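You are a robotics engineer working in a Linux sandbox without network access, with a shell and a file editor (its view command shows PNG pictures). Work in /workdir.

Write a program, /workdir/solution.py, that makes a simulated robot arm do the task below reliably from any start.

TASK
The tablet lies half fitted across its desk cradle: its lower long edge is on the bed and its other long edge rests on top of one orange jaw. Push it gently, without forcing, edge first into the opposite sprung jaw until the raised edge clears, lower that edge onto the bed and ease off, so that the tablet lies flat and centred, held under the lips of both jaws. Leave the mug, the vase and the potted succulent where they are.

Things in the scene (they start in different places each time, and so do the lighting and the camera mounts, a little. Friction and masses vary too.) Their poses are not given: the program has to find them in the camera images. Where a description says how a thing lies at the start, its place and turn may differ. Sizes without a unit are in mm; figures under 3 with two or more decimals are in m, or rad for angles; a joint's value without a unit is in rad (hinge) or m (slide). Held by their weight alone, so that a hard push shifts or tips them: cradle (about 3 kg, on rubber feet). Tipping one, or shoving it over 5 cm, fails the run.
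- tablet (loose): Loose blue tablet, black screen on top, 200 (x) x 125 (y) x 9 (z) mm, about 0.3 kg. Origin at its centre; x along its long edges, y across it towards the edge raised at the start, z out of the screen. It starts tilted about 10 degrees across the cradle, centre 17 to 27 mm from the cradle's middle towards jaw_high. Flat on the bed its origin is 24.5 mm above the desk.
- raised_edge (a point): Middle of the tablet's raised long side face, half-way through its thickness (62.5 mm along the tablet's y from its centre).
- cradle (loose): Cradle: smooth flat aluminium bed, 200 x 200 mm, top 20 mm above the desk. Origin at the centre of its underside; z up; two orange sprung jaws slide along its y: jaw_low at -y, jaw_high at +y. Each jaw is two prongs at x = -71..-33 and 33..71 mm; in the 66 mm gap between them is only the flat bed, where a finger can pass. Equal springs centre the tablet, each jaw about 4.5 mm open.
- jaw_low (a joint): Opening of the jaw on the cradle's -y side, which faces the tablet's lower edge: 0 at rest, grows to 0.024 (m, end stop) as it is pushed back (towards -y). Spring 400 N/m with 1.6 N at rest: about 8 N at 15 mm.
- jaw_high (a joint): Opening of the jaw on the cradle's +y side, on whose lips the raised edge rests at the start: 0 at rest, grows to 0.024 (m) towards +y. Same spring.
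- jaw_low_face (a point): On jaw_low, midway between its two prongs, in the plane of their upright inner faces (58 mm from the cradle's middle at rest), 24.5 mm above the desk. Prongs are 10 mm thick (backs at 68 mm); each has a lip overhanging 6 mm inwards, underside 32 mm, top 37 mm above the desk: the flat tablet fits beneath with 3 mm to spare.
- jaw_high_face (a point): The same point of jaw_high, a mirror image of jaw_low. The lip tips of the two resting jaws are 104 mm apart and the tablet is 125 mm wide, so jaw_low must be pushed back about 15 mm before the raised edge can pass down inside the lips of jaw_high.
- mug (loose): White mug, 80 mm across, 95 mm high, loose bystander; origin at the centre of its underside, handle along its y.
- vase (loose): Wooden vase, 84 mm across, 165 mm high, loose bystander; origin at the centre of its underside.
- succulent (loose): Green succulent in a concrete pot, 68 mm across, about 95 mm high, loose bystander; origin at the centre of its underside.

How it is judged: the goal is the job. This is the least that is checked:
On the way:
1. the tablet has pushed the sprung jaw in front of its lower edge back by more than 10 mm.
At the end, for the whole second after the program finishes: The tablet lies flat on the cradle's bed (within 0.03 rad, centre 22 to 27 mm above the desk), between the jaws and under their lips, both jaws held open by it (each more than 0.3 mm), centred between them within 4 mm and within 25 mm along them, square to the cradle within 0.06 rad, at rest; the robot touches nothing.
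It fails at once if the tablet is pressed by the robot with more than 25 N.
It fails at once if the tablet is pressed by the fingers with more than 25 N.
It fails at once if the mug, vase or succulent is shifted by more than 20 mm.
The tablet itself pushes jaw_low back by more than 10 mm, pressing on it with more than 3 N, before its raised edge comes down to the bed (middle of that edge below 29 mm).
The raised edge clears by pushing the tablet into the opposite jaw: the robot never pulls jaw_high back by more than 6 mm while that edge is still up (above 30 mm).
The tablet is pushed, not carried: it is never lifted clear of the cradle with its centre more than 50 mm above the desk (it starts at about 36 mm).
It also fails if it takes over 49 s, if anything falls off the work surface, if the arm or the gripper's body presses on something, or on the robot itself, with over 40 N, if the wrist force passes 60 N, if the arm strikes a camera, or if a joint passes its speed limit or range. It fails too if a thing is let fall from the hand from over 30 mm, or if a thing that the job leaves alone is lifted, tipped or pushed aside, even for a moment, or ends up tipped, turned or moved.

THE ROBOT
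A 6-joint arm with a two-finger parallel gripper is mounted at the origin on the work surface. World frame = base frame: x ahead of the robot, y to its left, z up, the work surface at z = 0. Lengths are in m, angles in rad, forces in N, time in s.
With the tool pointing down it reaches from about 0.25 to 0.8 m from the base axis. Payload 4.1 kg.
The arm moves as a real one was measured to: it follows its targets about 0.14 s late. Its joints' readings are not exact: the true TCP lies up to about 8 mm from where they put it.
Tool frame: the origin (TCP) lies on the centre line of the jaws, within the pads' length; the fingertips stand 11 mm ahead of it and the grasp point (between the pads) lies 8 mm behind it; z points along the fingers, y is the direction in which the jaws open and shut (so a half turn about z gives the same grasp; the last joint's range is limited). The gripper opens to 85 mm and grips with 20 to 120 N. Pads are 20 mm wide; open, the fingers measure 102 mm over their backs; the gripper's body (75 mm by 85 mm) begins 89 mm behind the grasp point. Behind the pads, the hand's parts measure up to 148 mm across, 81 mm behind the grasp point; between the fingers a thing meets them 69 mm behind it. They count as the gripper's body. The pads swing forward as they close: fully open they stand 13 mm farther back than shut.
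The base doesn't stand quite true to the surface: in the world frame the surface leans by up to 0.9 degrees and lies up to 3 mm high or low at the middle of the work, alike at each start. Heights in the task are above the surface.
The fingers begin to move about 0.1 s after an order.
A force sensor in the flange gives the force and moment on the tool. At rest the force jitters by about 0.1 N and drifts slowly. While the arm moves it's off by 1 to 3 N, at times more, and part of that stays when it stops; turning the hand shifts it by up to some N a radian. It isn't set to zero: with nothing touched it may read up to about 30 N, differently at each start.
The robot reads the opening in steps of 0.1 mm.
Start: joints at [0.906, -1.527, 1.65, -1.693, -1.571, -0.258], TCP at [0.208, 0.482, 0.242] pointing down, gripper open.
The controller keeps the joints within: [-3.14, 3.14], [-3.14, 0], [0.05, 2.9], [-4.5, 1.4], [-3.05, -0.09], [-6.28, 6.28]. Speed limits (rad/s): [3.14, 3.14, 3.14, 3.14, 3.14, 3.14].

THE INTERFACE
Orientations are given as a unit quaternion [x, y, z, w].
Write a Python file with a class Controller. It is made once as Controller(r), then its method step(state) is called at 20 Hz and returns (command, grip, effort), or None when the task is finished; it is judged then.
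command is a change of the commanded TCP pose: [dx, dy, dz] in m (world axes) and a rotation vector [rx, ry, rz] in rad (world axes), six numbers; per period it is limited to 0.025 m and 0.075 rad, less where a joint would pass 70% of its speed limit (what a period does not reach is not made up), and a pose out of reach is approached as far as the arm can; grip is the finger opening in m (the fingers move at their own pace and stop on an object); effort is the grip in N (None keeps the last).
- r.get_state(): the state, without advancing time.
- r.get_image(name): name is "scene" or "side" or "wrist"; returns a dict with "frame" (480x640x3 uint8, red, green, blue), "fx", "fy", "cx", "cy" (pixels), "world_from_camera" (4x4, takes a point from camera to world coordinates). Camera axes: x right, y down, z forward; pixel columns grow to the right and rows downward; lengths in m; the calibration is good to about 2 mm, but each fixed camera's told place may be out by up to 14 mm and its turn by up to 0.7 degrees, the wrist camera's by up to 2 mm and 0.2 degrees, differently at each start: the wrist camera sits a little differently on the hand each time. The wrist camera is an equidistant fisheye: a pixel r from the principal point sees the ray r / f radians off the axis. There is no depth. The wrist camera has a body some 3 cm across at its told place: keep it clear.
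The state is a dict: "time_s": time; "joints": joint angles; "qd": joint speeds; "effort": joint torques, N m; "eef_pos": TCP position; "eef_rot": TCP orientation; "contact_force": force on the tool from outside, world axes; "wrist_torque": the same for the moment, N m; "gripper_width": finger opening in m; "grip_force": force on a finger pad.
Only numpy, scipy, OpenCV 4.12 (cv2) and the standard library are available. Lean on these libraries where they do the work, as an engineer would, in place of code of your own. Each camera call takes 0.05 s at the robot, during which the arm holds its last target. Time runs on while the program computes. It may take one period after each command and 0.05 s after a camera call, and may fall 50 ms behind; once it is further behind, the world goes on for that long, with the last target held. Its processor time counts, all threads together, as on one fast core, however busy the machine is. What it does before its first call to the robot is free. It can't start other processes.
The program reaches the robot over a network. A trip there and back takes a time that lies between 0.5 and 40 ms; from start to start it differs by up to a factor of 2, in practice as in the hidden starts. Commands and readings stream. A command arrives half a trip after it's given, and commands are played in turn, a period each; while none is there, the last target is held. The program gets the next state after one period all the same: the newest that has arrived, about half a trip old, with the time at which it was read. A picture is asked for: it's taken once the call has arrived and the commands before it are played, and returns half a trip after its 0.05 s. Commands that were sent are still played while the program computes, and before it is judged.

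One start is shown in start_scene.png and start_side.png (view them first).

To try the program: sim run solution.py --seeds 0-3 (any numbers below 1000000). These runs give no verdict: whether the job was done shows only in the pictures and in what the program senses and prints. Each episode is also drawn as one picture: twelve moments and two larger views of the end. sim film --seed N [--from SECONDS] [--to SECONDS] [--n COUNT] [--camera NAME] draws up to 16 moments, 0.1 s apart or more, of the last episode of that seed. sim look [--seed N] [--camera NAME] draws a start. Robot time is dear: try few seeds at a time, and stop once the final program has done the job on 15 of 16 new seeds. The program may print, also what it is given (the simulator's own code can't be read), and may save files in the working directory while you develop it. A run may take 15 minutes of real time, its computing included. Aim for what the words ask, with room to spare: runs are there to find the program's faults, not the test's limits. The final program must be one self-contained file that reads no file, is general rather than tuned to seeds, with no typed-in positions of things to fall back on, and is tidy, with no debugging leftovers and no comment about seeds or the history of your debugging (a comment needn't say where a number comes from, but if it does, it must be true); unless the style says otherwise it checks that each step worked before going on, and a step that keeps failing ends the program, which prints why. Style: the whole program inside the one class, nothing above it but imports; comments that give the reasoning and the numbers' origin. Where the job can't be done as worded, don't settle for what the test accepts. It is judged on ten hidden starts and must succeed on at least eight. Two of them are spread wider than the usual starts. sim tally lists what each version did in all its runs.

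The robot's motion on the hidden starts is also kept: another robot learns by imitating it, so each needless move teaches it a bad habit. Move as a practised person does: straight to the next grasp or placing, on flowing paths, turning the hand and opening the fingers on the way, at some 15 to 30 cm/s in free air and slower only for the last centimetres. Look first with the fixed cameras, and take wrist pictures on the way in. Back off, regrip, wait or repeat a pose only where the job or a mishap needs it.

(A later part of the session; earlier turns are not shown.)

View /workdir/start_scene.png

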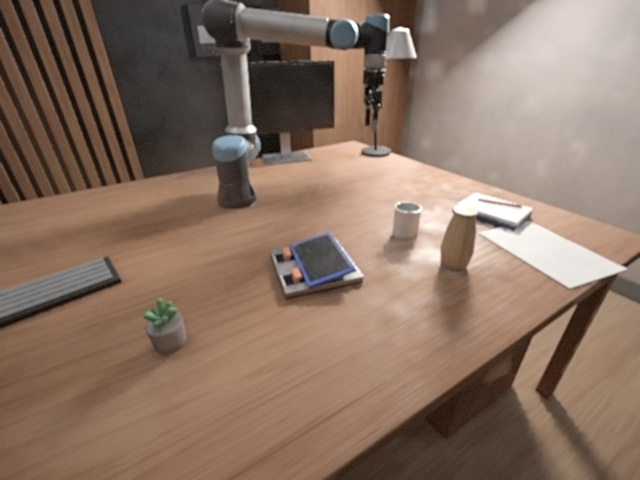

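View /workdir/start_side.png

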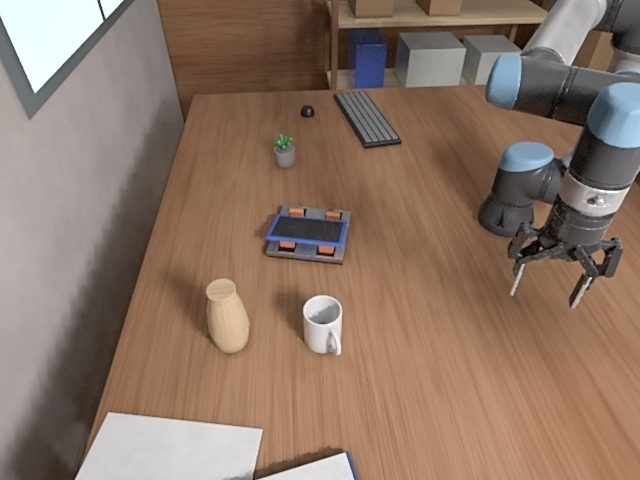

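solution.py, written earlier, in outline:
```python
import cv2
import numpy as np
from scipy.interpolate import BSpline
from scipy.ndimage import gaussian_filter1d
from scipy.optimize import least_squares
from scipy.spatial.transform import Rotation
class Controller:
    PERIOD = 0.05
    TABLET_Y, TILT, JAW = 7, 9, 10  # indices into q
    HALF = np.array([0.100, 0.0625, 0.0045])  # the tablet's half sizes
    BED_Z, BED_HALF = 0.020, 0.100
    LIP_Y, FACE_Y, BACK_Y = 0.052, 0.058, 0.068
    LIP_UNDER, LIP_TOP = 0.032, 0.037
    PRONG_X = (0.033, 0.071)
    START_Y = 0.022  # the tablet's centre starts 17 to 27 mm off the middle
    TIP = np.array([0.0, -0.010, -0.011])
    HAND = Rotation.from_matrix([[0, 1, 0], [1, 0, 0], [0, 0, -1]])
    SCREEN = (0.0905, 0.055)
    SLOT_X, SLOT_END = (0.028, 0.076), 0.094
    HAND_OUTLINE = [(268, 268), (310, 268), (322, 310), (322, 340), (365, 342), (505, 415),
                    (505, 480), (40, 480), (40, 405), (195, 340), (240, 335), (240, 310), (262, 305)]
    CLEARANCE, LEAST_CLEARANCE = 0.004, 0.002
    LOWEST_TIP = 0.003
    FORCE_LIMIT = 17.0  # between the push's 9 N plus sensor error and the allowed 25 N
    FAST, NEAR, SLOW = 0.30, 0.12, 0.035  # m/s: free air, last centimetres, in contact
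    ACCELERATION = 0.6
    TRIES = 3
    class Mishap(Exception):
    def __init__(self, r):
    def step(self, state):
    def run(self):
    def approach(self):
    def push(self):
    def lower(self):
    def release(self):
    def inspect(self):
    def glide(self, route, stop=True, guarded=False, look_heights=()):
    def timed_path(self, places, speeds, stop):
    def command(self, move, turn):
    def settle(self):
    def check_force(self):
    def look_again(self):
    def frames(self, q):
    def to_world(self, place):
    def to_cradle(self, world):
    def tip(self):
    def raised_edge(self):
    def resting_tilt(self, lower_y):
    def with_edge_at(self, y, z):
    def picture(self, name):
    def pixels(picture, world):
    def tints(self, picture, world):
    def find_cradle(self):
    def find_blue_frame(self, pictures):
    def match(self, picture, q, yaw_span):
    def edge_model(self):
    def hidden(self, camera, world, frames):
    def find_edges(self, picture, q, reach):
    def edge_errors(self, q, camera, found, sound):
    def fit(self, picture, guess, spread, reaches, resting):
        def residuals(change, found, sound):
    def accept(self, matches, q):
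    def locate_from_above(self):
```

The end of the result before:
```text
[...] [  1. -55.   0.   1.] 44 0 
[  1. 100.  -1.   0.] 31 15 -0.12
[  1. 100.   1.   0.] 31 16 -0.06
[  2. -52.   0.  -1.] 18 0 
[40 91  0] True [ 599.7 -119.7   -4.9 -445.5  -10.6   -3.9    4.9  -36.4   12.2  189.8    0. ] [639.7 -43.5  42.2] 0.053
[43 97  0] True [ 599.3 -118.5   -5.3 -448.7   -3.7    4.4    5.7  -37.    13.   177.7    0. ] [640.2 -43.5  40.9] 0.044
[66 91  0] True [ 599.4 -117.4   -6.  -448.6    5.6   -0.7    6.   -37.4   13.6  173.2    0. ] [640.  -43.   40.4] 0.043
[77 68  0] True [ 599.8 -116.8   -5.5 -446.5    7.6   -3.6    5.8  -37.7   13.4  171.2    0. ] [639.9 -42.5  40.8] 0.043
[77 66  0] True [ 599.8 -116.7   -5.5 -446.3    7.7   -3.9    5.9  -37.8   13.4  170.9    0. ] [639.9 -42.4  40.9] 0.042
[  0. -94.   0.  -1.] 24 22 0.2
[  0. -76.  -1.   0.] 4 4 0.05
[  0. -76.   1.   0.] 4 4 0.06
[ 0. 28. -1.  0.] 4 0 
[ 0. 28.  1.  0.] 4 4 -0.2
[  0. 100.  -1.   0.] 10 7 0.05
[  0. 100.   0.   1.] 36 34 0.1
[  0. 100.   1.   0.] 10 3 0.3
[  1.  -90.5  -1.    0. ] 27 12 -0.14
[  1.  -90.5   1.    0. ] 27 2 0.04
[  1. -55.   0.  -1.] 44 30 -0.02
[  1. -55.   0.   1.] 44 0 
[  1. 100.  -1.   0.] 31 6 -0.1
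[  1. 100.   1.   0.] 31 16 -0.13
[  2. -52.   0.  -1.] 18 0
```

```bash
cd /workdir; cat > dev/wrap.txt <<'E'

import pickle, time
_C=Controller
class Controller(_C):
    def __init__(s,r):
        super().__init__(r); s.log=[]; s.pics=[]; s.phase=''
        np.set_printoptions(precision=1,suppress=True,linewidth=200)
    def picture(s,n):
        p=super().picture(n); p['q0']=getattr(s,'q',None); p['phase']=s.phase; s.pics.append(p); return p
    def accept(s,m,q):
        ok=super().accept(m,q); s.pics[-1]['q']=q
        print('%.2f'%s.state['time_s'],s.phase,ok,m,q*1000,'edge',s.raised_edge()*1000,'tip',(s.to_cradle(s.state['eef_pos'])+s.TIP)*1000); return ok
    def approach(s): s.phase='approach'; yield from super().approach()
    def push(s): s.phase='push'; yield from super().push()
    def lower(s): s.phase='lower'; yield from super().lower()
    def release(s): s.phase='release'; yield from super().release()
    def step(s,st):
        o=super().step(st)
        if hasattr(s,'q'): s.log.append((s.phase,st,s.target.copy(),s.q.copy(),getattr(s,'force_zero',None)))
        if o is None:
            n='/workdir/data/run_%d_%d.pkl'%(time.time(),s.q[0]*1e5); print(n)
            pickle.dump(dict(log=s.log,pics=s.pics),open(n,'wb'))
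        return o
E
cat > dev/trace.py <<'E'
import sys; sys.path.insert(0,'.')
import numpy as np,pickle
from solution import Controller
np.set_printoptions(precision=1,suppress=True,linewidth=200,floatmode='fixed')
c=Controller(None); d=pickle.load(open(sys.argv[1],'rb')); prev=None
for ph,st,tg,q,f0 in d['log']:
    c.q=q; R=c.frames(q)[0][0]
    v=0 if prev is None else np.linalg.norm(st['eef_pos']-prev['eef_pos'])/max(1e-6,st['time_s']-prev['time_s']); prev=st
    if len(sys.argv)>2 or ph!='approach': print('%.2f'%st['time_s'],ph[:4],(c.to_cradle(tg)+c.TIP)*1000,(c.to_cradle(st['eef_pos'])+c.TIP)*1000,'v%.0f'%(v*1000),(st['contact_force']-(f0 if f0 is not None else d['log'][0][1]['contact_force']))@R)
E
cat solution.py dev/wrap.txt > dev/logged.py; sim run dev/logged.py --seeds 0-1
```

```text
seed 0: ran (9.51 s)
  peaks (forces smoothed over 0.04 s; joint_speed as a share of its limit): {'wrist_N': 12.29, 'joint_speed': 0.2}
  printed:
    2.67 approach True [ 43 101   0] [ 600.  -118.8   -7.5 -443.2   16.9   -6.4    5.9  -36.3   14.1  180.5    0. ] edge [ 4.2 85.9 46.9] tip [-49.9 134.9 206.4]
    3.26 approach True [ 74 101   0] [ 600.  -117.    -6.3 -445.3   15.5   -4.8    5.6  -37.3   12.6  168.9    0. ] edge [ 4.  85.2 45.4] tip [  1.8 101.9 117.9]
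    5.70 push True [96 78 18] [ 599.8 -116.5   -6.3 -447.5   12.6   -3.9    4.7  -77.     2.6  126.9    0.2] edge [ 4.3 46.5 40.3] tip [ 4.2 49.3 41.8]
    8.09 release True [90 78 18] [ 599.8 -116.9   -5.9 -447.8   11.9   -0.2    4.5  -65.1    1.4  -14.6    3.9] edge [ 4.3 59.9 22.7] tip [ 3.9 74.8 98.2]
    The tablet lies flat and centred under the lips.
    /workdir/data/run_1799221779_59979.pkl
seed 1: ran (8.89 s)
  peaks (forces smoothed over 0.04 s; joint_speed as a share of its limit): {'wrist_N': 15.29, 'joint_speed': 0.34}
  printed:
    2.19 approach True [ 41 112   0] [673.8  84.9  -6.5 396.8   0.5  -7.7  -4.3 -40.4  -7.8 179.2   0. ] edge [-3.3 81.8 46.7] tip [-11.1 137.2 209.5]
    2.83 approach True [80 99  0] [672.4  86.2  -6.2 393.9   3.5  -4.3  -3.7 -40.5  -5.1 175.7   0. ] edge [-3.1 81.7 46.3] tip [ -1.7  95.5 110.8]
    5.11 push True [93 77 18] [671.8  86.8  -5.5 391.6   3.    3.1  -2.9 -77.1   0.  118.5   0.1] edge [-2.9 46.5 39.2] tip [-3.4 49.  40.6]
    7.49 release True [84 78 18] [672.1  86.5  -5.8 391.6   2.6   0.7  -2.9 -65.2   1.   -8.5   3.3] edge [-3.  59.8 23.4] tip [-3.  74.9 99.1]
    The tablet lies flat and centred under the lips.
    /workdir/data/run_1799221778_67212.pkl
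seed 0 drawn, picture: /workdir/pics/film_20_0.png
seed 1 drawn, picture: /workdir/pics/film_20_1.png
2 run
```

```bash
cd /workdir; python3 dev/trace.py data/run_1799221778_67212.pkl 1; python3 dev/trace.py data/run_1799221779_59979.pkl | head -75
cat > dev/ov.py <<'E'
import sys; sys.path.insert(0,'.')
import numpy as np,pickle,cv2
from solution import Controller
c=Controller(None); rows=[]
for f in sys.argv[1:]:
  d=pickle.load(open(f,'rb'))
  for p in d['pics'][-2:]:
    im=cv2.resize(p['frame'][200:400,90:490,::-1],None,fx=4,fy=4,interpolation=cv2.INTER_CUBIC)
    fr=c.frames(p['q']); found,s=c.find_edges(p,p['q'],.003)
    for b,P,ok in zip(c.edges[0],c.edges[1],s):
        u=(c.pixels(p,fr[b][1]+fr[b][0]@P)-[90,200]+.5)*4-.5
        if ok: cv2.circle(im,tuple(int(round(v)) for v in u),2,(0,255,0),-1)
    rows.append(im)
cv2.imwrite('pics/z.png',np.vstack(rows))
E
python3 dev/ov.py data/run_1799221778_67212.pkl
```

View /workdir/pics/z.png

View /workdir/pics/film_20_1.png

```text
0.00 appr [-280.6  523.9  231.2] [-281.4  525.1  231.2] v0 [0.0 0.0 0.0]
0.19 appr [-279.8  522.6  231.2] [-281.4  525.1  231.2] v0 [ 0.0 -0.0 -0.1]
0.24 appr [-277.7  519.5  231.2] [-281.4  525.0  231.2] v2 [-0.0  0.3  0.0]
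0.29 appr [-274.9  515.1  231.2] [-281.1  524.6  231.2] v10 [ 0.1  0.5 -0.1]
0.34 appr [-271.2  509.5  231.2] [-280.5  523.7  231.2] v22 [0.2 0.9 0.2]
0.39 appr [-266.7  502.6  231.2] [-279.3  521.9  231.2] v43 [-0.4  1.1 -0.1]
0.44 appr [-261.4  494.5  231.2] [-277.4  519.0  231.2] v69 [-0.5  1.3 -0.4]
0.49 appr [-255.3  485.2  231.2] [-274.7  514.9  231.2] v98 [0.1 1.4 0.3]
0.54 appr [-248.3  474.6  231.2] [-271.2  509.6  231.2] v127 [0.5 1.4 0.2]
0.59 appr [-240.5  462.7  231.2] [-266.9  503.0  231.2] v157 [ 0.2  1.4 -0.3]
0.64 appr [-232.4  450.2  231.2] [-261.7  495.3  231.2] v187 [ 0.3  1.6 -0.8]
0.69 appr [-224.2  437.7  231.2] [-255.7  486.2  231.2] v216 [ 0.2  1.6 -1.4]
0.74 appr [-216.0  425.2  231.2] [-248.9  476.0  231.2] v246 [ 0.8  2.3 -1.2]
0.79 appr [-207.8  412.7  231.2] [-241.5  464.8  231.2] v269 [0.9 1.5 0.1]
0.84 appr [-199.6  400.2  231.2] [-233.6  453.0  231.2] v284 [1.0 0.9 0.9]
0.89 appr [-191.4  387.7  231.2] [-225.6  440.8  231.2] v292 [1.6 0.9 0.1]
0.94 appr [-183.2  375.2  231.2] [-217.5  428.4  231.2] v296 [ 1.6  2.6 -0.2]
0.99 appr [-175.0  362.7  231.2] [-209.3  416.0  231.2] v297 [2.3 1.1 0.2]
1.04 appr [-166.8  350.1  231.2] [-201.1  403.5  231.2] v298 [1.6 0.8 1.4]
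1.09 appr [-158.6  337.6  231.2] [-192.9  391.1  231.1] v299 [1.5 2.2 0.1]
1.14 appr [-150.4  325.1  231.2] [-184.8  378.6  231.2] v299 [ 1.3  2.2 -1.0]
1.19 appr [-142.2  312.6  231.2] [-176.6  366.1  231.2] v299 [ 2.1  1.9 -0.4]
1.24 appr [-134.0  300.1  231.2] [-168.4  353.6  231.2] v299 [ 2.8  1.9 -0.8]
1.29 appr [-125.8  287.6  231.2] [-160.2  341.1  231.2] v299 [2.7 1.9 1.7]
1.34 appr [-117.6  275.1  231.2] [-152.0  328.6  231.2] v299 [3.7 1.4 0.8]
1.39 appr [-109.4  262.6  231.2] [-143.8  316.1  231.2] v299 [4.3 2.1 0.1]
1.44 appr [-101.2  250.1  231.2] [-135.6  303.6  231.2] v299 [ 5.4  1.8 -1.1]
1.49 appr [-93.0 237.6 231.1] [-127.4  291.1  231.3] v299 [3.5 2.7 0.6]
1.54 appr [-84.8 225.1 230.7] [-119.2  278.5  231.3] v299 [4.2 2.6 0.4]
1.59 appr [-76.7 212.6 230.0] [-111.0  266.0  231.3] v299 [ 3.8  4.5 -1.3]
1.64 appr [-68.6 200.2 228.8] [-102.8  253.5  231.2] v299 [ 3.6  5.1 -0.3]
1.69 appr [-60.5 188.0 227.2] [-94.6 241.0 231.1] v299 [3.8 2.8 0.1]
1.74 appr [-52.6 175.9 225.0] [-86.5 228.5 230.7] v298 [ 3.1  3.6 -0.6]
1.79 appr [-44.9 164.1 222.2] [-78.3 216.1 230.0] v298 [3.3 5.1 0.7]
1.84 appr [-37.3 152.6 218.7] [-70.2 203.7 228.9] v296 [4.8 3.9 1.9]
1.89 appr [-30.1 141.6 214.2] [-62.2 191.5 227.3] v295 [4.2 3.3 1.6]
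1.94 appr [-23.3 131.1 208.8] [-54.3 179.4 225.2] v291 [6.9 4.3 0.2]
1.99 appr [-17.0 121.6 202.3] [-46.5 167.6 222.5] v288 [4.6 3.9 0.7]
2.04 appr [-11.5 113.2 194.6] [-39.0 156.1 219.0] v284 [4.1 4.4 0.8]
2.09 appr [ -7.0 106.4 185.8] [-31.8 145.0 214.6] v278 [ 5.7  3.5 -0.1]
2.14 appr [ -3.7 101.3 176.1] [-25.0 134.6 209.3] v270 [5.5 5.2 0.1]
2.19 appr [  4.4 108.2 171.6] [-11.1 137.2 209.5] v261 [ 6.8  4.1 -0.2]
2.33 appr [  3.6 104.1 160.5] [  0.3 118.8 189.6] v221 [ 5.5  2.7 -1.4]
2.38 appr [  2.2 101.5 150.0] [  2.1 115.7 185.1] v115 [5.5 4.7 1.2]
2.42 appr [  0.8  99.9 140.4] [  3.4 112.5 179.7] v129 [5.0 4.0 1.9]
2.48 appr [ -0.3  98.6 131.6] [  3.8 108.8 171.8] v174 [5.3 3.7 0.4]
2.52 appr [ -1.1  97.7 123.5] [  3.3 105.5 162.3] v202 [5.1 4.5 1.1]
2.58 appr [ -1.7  97.1 116.1] [  2.3 102.9 152.5] v204 [ 5.6  4.6 -0.4]
2.62 appr [ -2.1  96.7 109.3] [  1.2 100.9 143.0] v194 [5.3 4.3 0.8]
2.67 appr [ -2.4  96.4 103.1] [  0.2  99.4 134.2] v180 [5.3 3.4 0.4]
2.73 appr [-2.6 96.2 97.3] [ -0.6  98.3 126.0] v166 [ 4.4  3.0 -0.2]
2.77 appr [-2.7 96.1 91.9] [ -1.3  97.5 118.5] v152 [4.2 4.1 0.8]
2.83 appr [-2.8 94.7 86.3] [ -1.7  95.5 110.8] v140 [4.9 3.7 0.3]
2.96 appr [-2.9 95.0 81.7] [-2.6 94.8 95.9] v113 [ 3.7  3.9 -0.6]
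3.01 appr [-2.9 95.2 77.5] [-2.7 94.7 93.1] v55 [4.3 4.2 0.6]
3.06 appr [-3.0 95.4 73.5] [-2.6 94.7 90.3] v56 [5.0 3.6 0.9]
3.11 appr [-3.0 95.5 69.8] [-2.6 94.8 86.7] v73 [ 4.9  3.5 -0.1]
3.16 appr [-3.1 95.6 66.4] [-2.7 95.0 82.7] v81 [ 5.5  3.2 -0.0]
3.21 appr [-3.1 95.7 63.2] [-2.8 95.1 78.6] v82 [ 5.6  3.1 -0.7]
3.26 appr [-3.1 95.7 60.2] [-2.9 95.3 74.6] v79 [ 5.7  3.8 -0.4]
3.31 appr [-3.1 95.7 57.5] [-3.0 95.4 70.9] v75 [ 4.6  4.5 -0.1]
3.36 appr [-3.1 95.8 54.9] [-3.0 95.5 67.4] v70 [ 4.0  4.6 -0.1]
3.41 appr [-3.2 95.7 52.5] [-3.1 95.6 64.2] v65 [5.1 3.6 0.6]
3.46 appr [-3.2 95.3 50.4] [-3.1 95.7 61.1] v61 [4.7 3.7 0.9]
3.51 appr [-3.2 94.3 48.6] [-3.1 95.7 58.3] v57 [ 5.0  4.5 -0.2]
3.56 appr [-3.2 92.9 47.4] [-3.1 95.7 55.7] v52 [ 5.4  4.1 -0.6]
3.61 appr [-3.2 91.2 46.7] [-3.1 95.5 53.3] v48 [ 5.5  4.3 -0.8]
3.66 appr [-3.2 89.5 46.3] [-3.2 95.0 51.2] v44 [ 4.8  4.1 -0.8]
3.71 appr [-3.2 87.8 46.2] [-3.2 94.1 49.5] v39 [ 5.2  4.3 -1.0]
3.76 push [-3.1 86.0 46.2] [-3.2 92.9 48.1] v36 [0.0 0.0 0.0]
3.81 push [-3.1 84.2 46.1] [-3.2 91.5 47.3] v34 [-0.5  0.3  0.5]
3.86 push [-3.1 82.4 45.9] [-3.2 89.8 46.7] v34 [-0.5  0.0  0.8]
3.91 push [-3.1 80.7 45.7] [-3.2 88.1 46.4] v35 [-1.0 -0.0  1.6]
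3.96 push [-3.1 78.9 45.5] [-3.2 86.4 46.2] v35 [-0.7 -0.1  1.1]
4.01 push [-3.1 77.1 45.3] [-3.1 84.7 46.1] v34 [-0.7  0.4  0.9]
4.06 push [-3.1 75.3 45.1] [-3.2 82.9 45.9] v36 [-0.3  0.2  0.9]
4.11 push [-3.1 73.6 44.9] [-3.1 81.2 45.7] v35 [0.4 0.4 0.2]
4.16 push [-3.1 71.8 44.7] [-3.1 79.4 45.5] v36 [-0.3  0.1  1.0]
4.21 push [-3.1 70.0 44.5] [-3.1 77.6 45.3] v36 [-0.4 -0.5  0.4]
4.26 push [-3.1 68.2 44.3] [-3.1 75.8 45.1] v36 [-0.6 -0.5  0.9]
4.31 push [-3.1 66.5 44.0] [-3.1 74.1 44.9] v36 [-0.1 -0.0  0.7]
4.36 push [-3.1 64.7 43.8] [-3.1 72.3 44.7] v36 [-0.5  0.5  0.8]
4.41 push [-3.1 62.9 43.6] [-3.1 70.5 44.5] v36 [-1.0  0.5  1.2]
4.46 push [-3.1 61.2 43.3] [-3.1 68.8 44.3] v36 [-0.9 -0.3  0.9]
4.51 push [-3.1 59.4 43.1] [-3.1 67.2 44.0] v32 [-0.5  2.1  0.7]
4.56 push [-3.1 57.6 42.8] [-3.1 65.6 43.7] v33 [-0.1  3.0  0.8]
4.61 push [-3.1 55.8 42.6] [-3.1 63.9 43.5] v34 [-0.4  3.6  1.3]
4.66 push [-3.1 54.1 42.4] [-3.1 62.3 43.2] v34 [-0.4  3.9  0.9]
4.71 push [-3.1 52.3 42.1] [-3.1 60.6 43.0] v34 [-0.3  4.5  0.6]
4.76 push [-3.1 50.5 41.9] [-3.1 58.9 42.7] v34 [-0.2  5.6  1.5]
4.81 push [-3.1 48.8 41.6] [-3.1 57.2 42.5] v34 [-0.0  6.7  1.9]
4.86 push [-3.1 48.0 41.5] [-3.1 55.6 42.2] v34 [-0.0  7.1  2.3]
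4.91 push [-3.1 48.0 41.5] [-3.1 53.9 42.0] v34 [-0.9  7.7  2.3]
4.96 push [-3.1 48.0 41.5] [-3.1 52.3 41.7] v33 [-1.0  7.6  0.5]
5.01 push [-3.1 48.0 41.5] [-3.2 51.0 41.4] v26 [-0.5  8.3  0.8]
5.06 push [-3.1 48.0 41.5] [-3.2 50.3 41.3] v16 [-0.3  9.0  1.1]
5.11 lowe [-3.3 47.2 40.1] [-3.4 49.0 40.6] v8 [-0.1  9.1  1.2]
5.24 lowe [-3.3 47.2 38.3] [-3.3 48.8 40.5] v2 [-0.2  9.7  1.2]
5.29 lowe [-3.3 47.2 36.5] [-3.3 48.7 40.5] v1 [-0.4  9.7  1.5]
5.34 lowe [-3.3 47.2 34.8] [-3.3 48.7 40.2] v6 [-0.5  9.6  1.7]
5.39 lowe [-3.3 47.2 33.2] [-3.3 48.7 39.3] v17 [-0.7  9.6  1.3]
5.44 lowe [-3.3 47.2 31.6] [-3.3 48.7 38.0] v26 [-0.5  9.4  1.6]
5.49 lowe [-3.3 47.2 30.1] [-3.3 48.8 36.5] v31 [-0.2  9.7  0.9]
5.54 lowe [-3.3 47.2 28.6] [-3.3 48.8 34.8] v33 [0.6 9.6 1.0]
5.59 lowe [-3.3 47.2 27.4] [-3.3 48.8 33.2] v33 [-0.1 10.1  0.5]
5.64 lowe [-3.3 47.2 26.2] [-3.3 48.8 31.6] v32 [-0.1  9.8  0.1]
5.69 lowe [-3.3 47.2 25.2] [-3.3 48.8 30.1] v30 [-0.2  9.8  0.1]
5.74 lowe [-3.3 47.2 24.3] [-3.4 48.8 28.7] v28 [-0.0 10.0  0.5]
5.79 lowe [-3.3 47.2 23.5] [-3.3 48.8 27.4] v26 [0.1 9.4 0.1]
5.84 lowe [-3.3 47.2 23.0] [-3.3 48.8 26.2] v24 [0.4 9.3 0.1]
5.89 rele [-3.3 48.4 23.0] [-3.3 48.8 25.1] v21 [ 0.1  9.8 -0.3]
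5.94 rele [-3.3 50.1 23.0] [-3.3 48.8 24.3] v18 [-1.3 11.1  7.9]
5.99 rele [-3.3 51.8 23.0] [-3.1 48.9 24.0] v6 [-5.4 11.5 13.2]
6.04 rele [-3.3 53.6 23.0] [-3.0 49.1 23.9] v5 [-3.0  6.8  9.3]
6.09 rele [-3.3 55.3 23.0] [-3.0 49.6 23.7] v11 [-1.3  5.2  7.5]
6.14 rele [-3.3 57.0 23.0] [-3.0 50.8 23.5] v24 [-1.5  5.1  6.8]
6.19 rele [-3.3 58.7 23.0] [-3.0 52.3 23.4] v29 [-1.4  4.7  6.1]
6.24 rele [-3.3 60.5 23.0] [-3.0 53.8 23.4] v32 [-1.3  4.3  6.5]
6.29 rele [-3.3 62.2 23.0] [-3.0 55.5 23.4] v32 [-1.1  3.7  5.2]
6.34 rele [-3.3 63.9 23.0] [-3.1 57.1 23.3] v33 [-1.5  3.3  4.4]
6.39 rele [-3.3 65.6 23.0] [-3.1 58.8 23.3] v33 [-1.2  2.8  4.8]
6.44 rele [-3.3 67.4 23.0] [-3.1 60.4 23.3] v32 [0.3 0.6 2.3]
6.49 rele [-3.3 69.1 23.0] [-3.2 61.9 23.1] v31 [ 0.1 -1.4  0.9]
6.54 rele [-3.3 70.7 23.7] [-3.3 63.5 23.0] v33 [ 0.1 -0.8  1.2]
6.59 rele [-3.3 72.1 25.4] [-3.3 65.2 23.0] v34 [ 0.1 -1.1  1.1]
6.64 rele [-3.3 73.0 27.9] [-3.3 66.9 23.0] v34 [ 0.0 -1.1  1.4]
6.69 rele [-3.3 73.6 31.5] [-3.4 68.6 23.3] v35 [-0.7 -0.9  1.9]
6.74 rele [-3.3 73.9 36.0] [-3.4 70.2 24.2] v35 [-0.5 -1.3  1.3]
6.79 rele [-3.3 74.1 41.4] [-3.4 71.5 25.7] v41 [-0.3 -0.8  0.3]
6.84 rele [-3.3 74.2 47.9] [-3.4 72.5 28.1] v52 [-0.1  0.1 -0.4]
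6.89 rele [-3.3 74.3 55.5] [-3.4 73.2 31.5] v68 [-0.5 -1.1  0.3]
6.94 rele [-3.3 74.4 64.4] [-3.4 73.6 35.7] v86 [ 0.1 -0.2  1.1]
6.99 rele [-3.3 74.4 73.8] [-3.4 73.9 41.0] v105 [ 0.1 -1.1  0.7]
7.04 rele [-3.3 74.5 81.8] [-3.4 74.1 47.3] v126 [ 0.2 -0.9 -0.2]
7.09 rele [-3.3 74.5 88.3] [-3.4 74.2 54.6] v147 [-0.6 -0.3  0.5]
7.14 rele [-3.3 74.5 93.4] [-3.3 74.3 62.9] v165 [-0.4  0.1  1.3]
7.19 rele [-3.3 74.5 97.1] [-3.2 74.3 71.3] v167 [-0.6 -0.5  1.1]
7.24 rele [-3.3 74.5 99.2] [-3.1 74.4 79.0] v154 [-0.9 -1.1  0.8]
7.29 rele [ -3.3  74.5 100.0] [-3.0 74.4 85.6] v132 [-1.0 -1.8  1.7]
7.34 rele [ -3.3  74.5 100.0] [-3.0 74.4 90.9] v107 [-0.9 -0.7  2.2]
7.39 rele [ -3.3  74.5 100.0] [-3.1 74.4 94.9] v79 [-1.0 -1.5  1.8]
7.44 rele [ -3.3  74.5 100.0] [-3.1 74.4 97.4] v51 [-1.1 -0.3  1.8]
7.49 rele [ -3.2  74.9 100.3] [-3.0 74.9 99.1] v28 [-0.9 -0.4  1.6]
4.25 push [ 3.8 89.5 45.2] [ 3.6 96.7 47.2] v36 [0.0 0.0 0.0]
4.30 push [ 3.9 87.8 45.1] [ 3.7 95.2 46.3] v34 [-0.2  0.1 -0.8]
4.35 push [ 3.9 86.0 45.0] [ 3.7 93.6 45.7] v34 [-0.8 -0.7 -1.5]
4.40 push [ 3.9 84.2 44.9] [ 3.7 92.0 45.4] v34 [-1.5 -0.4 -0.9]
4.45 push [ 3.9 82.4 44.8] [ 3.8 90.2 45.3] v35 [-0.6  0.2 -1.1]
4.50 push [ 3.9 80.7 44.7] [ 3.8 88.5 45.2] v34 [-0.5 -0.2 -0.3]
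4.55 push [ 4.0 78.9 44.5] [ 3.9 86.7 45.1] v35 [-0.8  0.5 -0.4]
4.60 push [ 4.0 77.1 44.4] [ 3.9 85.0 45.0] v36 [-0.7  0.3 -0.4]
4.65 push [ 4.0 75.3 44.2] [ 3.9 83.2 44.8] v35 [-0.9  0.1 -0.8]
4.70 push [ 4.0 73.6 44.1] [ 3.9 81.4 44.7] v36 [-1.2  0.0 -0.2]
4.75 push [ 4.0 71.8 43.9] [ 3.9 79.7 44.6] v36 [-0.7 -0.4 -0.3]
4.80 push [ 4.0 70.0 43.7] [ 3.9 77.9 44.4] v36 [-1.1  0.1 -1.1]
4.85 push [ 4.0 68.2 43.6] [ 3.9 76.1 44.3] v36 [-0.5 -0.3 -1.0]
4.90 push [ 4.0 66.5 43.4] [ 4.0 74.3 44.1] v36 [-0.7  0.3 -0.8]
4.95 push [ 4.0 64.7 43.2] [ 4.0 72.6 43.9] v36 [-0.9  0.6 -1.2]
5.00 push [ 4.0 62.9 43.0] [ 4.0 70.8 43.8] v35 [-0.9  0.0 -1.0]
5.05 push [ 4.0 61.2 42.9] [ 4.0 69.0 43.6] v36 [-0.8  0.1 -0.6]
5.10 push [ 4.0 59.4 42.7] [ 4.0 67.4 43.4] v33 [-1.3  2.3 -1.3]
5.15 push [ 4.0 57.6 42.5] [ 3.9 65.8 43.3] v33 [-1.4  2.2 -1.6]
5.20 push [ 4.0 55.8 42.3] [ 3.9 64.1 43.1] v34 [-0.9  2.8 -1.1]
5.25 push [ 4.0 54.1 42.1] [ 3.9 62.4 42.9] v34 [-0.5  3.2 -0.7]
5.30 push [ 4.0 52.3 42.0] [ 3.9 60.7 42.8] v34 [-0.2  5.3 -1.3]
5.35 push [ 4.0 50.5 41.8] [ 3.9 59.1 42.6] v34 [-0.8  6.2 -0.5]
5.40 push [ 4.0 48.8 41.6] [ 3.9 57.4 42.4] v34 [-1.1  6.8 -1.4]
5.45 push [ 4.0 48.0 41.5] [ 3.9 55.7 42.2] v34 [-0.6  6.8 -0.4]
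5.50 push [ 4.0 48.0 41.5] [ 3.9 54.0 42.1] v34 [-0.7  7.4 -1.0]
5.55 push [ 4.0 48.0 41.5] [ 3.9 52.4 41.9] v33 [-0.5  8.5 -0.1]
5.60 push [ 4.0 48.0 41.5] [ 3.9 51.0 41.8] v27 [-0.9  8.5 -0.6]
5.65 push [ 4.0 48.0 41.5] [ 3.9 50.1 41.7] v18 [-1.1  8.9 -0.5]
5.70 lowe [ 4.3 47.6 41.0] [ 4.2 49.3 41.8] v9 [-0.7  9.1 -0.7]
5.84 lowe [ 4.3 47.6 39.3] [ 4.2 48.9 41.8] v2 [-0.2  9.5 -0.6]
5.89 lowe [ 4.3 47.6 37.5] [ 4.2 48.9 41.8] v1 [-0.7  9.4 -0.5]
5.94 lowe [ 4.3 47.6 35.9] [ 4.2 48.9 41.6] v5 [-0.5  9.6 -0.5]
5.99 lowe [ 4.3 47.6 34.2] [ 4.2 48.9 40.8] v15 [-0.8 10.3 -0.2]
6.04 lowe [ 4.3 47.6 32.6] [ 4.2 48.9 39.6] v24 [-0.7 10.0 -0.3]
6.09 lowe [ 4.3 47.6 31.1] [ 4.2 48.9 38.2] v29 [-0.7 10.6 -1.3]
6.14 lowe [ 4.3 47.6 29.7] [ 4.1 49.0 36.6] v32 [-0.9 10.3 -0.8]
6.19 lowe [ 4.3 47.6 28.4] [ 4.1 49.0 35.0] v32 [-0.3  9.9 -0.9]
6.24 lowe [ 4.3 47.6 27.2] [ 4.1 49.0 33.4] v32 [-0.7  9.9 -1.3]
6.29 lowe [ 4.3 47.6 26.1] [ 4.1 49.0 31.9] v31 [-0.6  9.8 -1.0]
6.34 lowe [ 4.3 47.6 25.1] [ 4.1 49.0 30.4] v29 [-0.5 10.4 -1.2]
6.39 lowe [ 4.3 47.6 24.2] [ 4.1 49.0 29.0] v27 [-0.2 10.0 -1.2]
6.44 lowe [ 4.3 47.6 23.5] [ 4.1 48.9 27.8] v25 [-0.7 10.1 -1.4]
6.49 lowe [ 4.3 47.6 23.0] [ 4.1 48.9 26.6] v23 [-0.8 10.0 -1.4]
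6.54 rele [ 4.3 48.8 23.0] [ 4.1 48.9 25.6] v20 [-0.8  9.7 -1.2]
6.59 rele [ 4.3 50.6 23.0] [ 4.1 48.9 24.7] v18 [-1.5 10.1  1.6]
6.64 rele [ 4.3 52.4 23.0] [ 4.2 49.0 24.3] v8 [-4.0  8.8  8.6]
6.69 rele [ 4.3 54.1 23.0] [ 4.3 49.2 24.0] v8 [-2.2  6.5  6.3]
6.74 rele [ 4.3 55.9 23.0] [ 4.4 49.9 23.8] v15 [-2.5  6.0  5.9]
6.79 rele [ 4.3 57.7 23.0] [ 4.4 51.2 23.7] v25 [-2.5  5.3  5.0]
6.84 rele [ 4.3 59.4 23.0] [ 4.4 52.7 23.6] v30 [-2.2  5.0  4.4]
6.89 rele [ 4.3 61.2 23.0] [ 4.4 54.3 23.5] v32 [-2.2  4.8  5.1]
6.94 rele [ 4.3 63.0 23.0] [ 4.4 55.9 23.5] v33 [-2.1  4.2  4.3]
6.99 rele [ 4.3 64.8 23.0] [ 4.4 57.6 23.4] v34 [-1.7  3.5  3.4]
7.04 rele [ 4.3 66.5 23.0] [ 4.4 59.3 23.4] v34 [-1.5  2.6  2.8]
7.09 rele [ 4.3 68.3 23.0] [ 4.4 60.9 23.3] v31 [-1.6  0.9  0.8]
7.14 rele [ 4.3 70.1 23.3] [ 4.3 62.4 23.2] v32 [-1.2  0.2  0.6]
7.19 rele [ 4.3 71.6 24.6] [ 4.3 64.1 23.1] v33 [-0.9  0.1 -0.1]
7.24 rele [ 4.3 72.7 26.9] [ 4.3 65.8 23.0] v35 [-0.4  0.4 -1.2]
7.29 rele [ 4.3 73.5 30.2] [ 4.2 67.6 23.1] v35 [-0.8 -0.6 -1.2]
7.34 rele [ 4.3 73.8 34.5] [ 4.2 69.2 23.6] v35 [-0.0 -0.8 -1.1]
7.39 rele [ 4.3 74.0 39.8] [ 4.2 70.7 24.8] v38 [-0.7 -0.3 -0.4]
7.44 rele [ 4.3 74.2 46.2] [ 4.1 71.9 26.8] v46 [-0.8 -0.3 -1.7]
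7.49 rele [ 4.3 74.3 53.7] [ 4.1 72.8 29.7] v61 [-0.7  0.3 -0.5]
7.54 rele [ 4.3 74.4 62.5] [ 4.1 73.3 33.6] v79 [-0.8  0.9 -1.4]
7.59 rele [ 4.3 74.4 72.3] [ 4.1 73.7 38.5] v98 [-0.7  0.2 -1.7]
7.64 rele [ 4.3 74.5 80.7] [ 4.2 74.0 44.5] v120 [-0.7 -0.1 -1.6]
7.69 rele [ 4.3 74.5 87.7] [ 4.2 74.1 51.6] v142 [-1.3  0.1 -0.9]
7.74 rele [ 4.3 74.5 93.1] [ 4.3 74.3 59.8] v164 [-1.3  0.4 -0.8]
7.79 rele [ 4.3 74.5 96.9] [ 4.4 74.4 68.4] v172 [-1.0  0.5 -0.3]
7.84 rele [ 4.3 74.5 99.2] [ 4.5 74.4 76.6] v164 [-0.5  0.2  0.4]
7.89 rele [  4.3  74.5 100.0] [ 4.6 74.5 83.7] v143 [-0.5  0.5  0.4]
7.94 rele [  4.3  74.5 100.0] [ 4.6 74.5 89.6] v117 [-1.2 -0.4  0.3]
7.99 rele [  4.3  74.5 100.0] [ 4.5 74.6 94.0] v88 [-1.2 -1.2  0.1]
8.04 rele [  4.3  74.5 100.0] [ 4.5 74.5 96.9] v59 [-0.8  0.3 -0.0]
```

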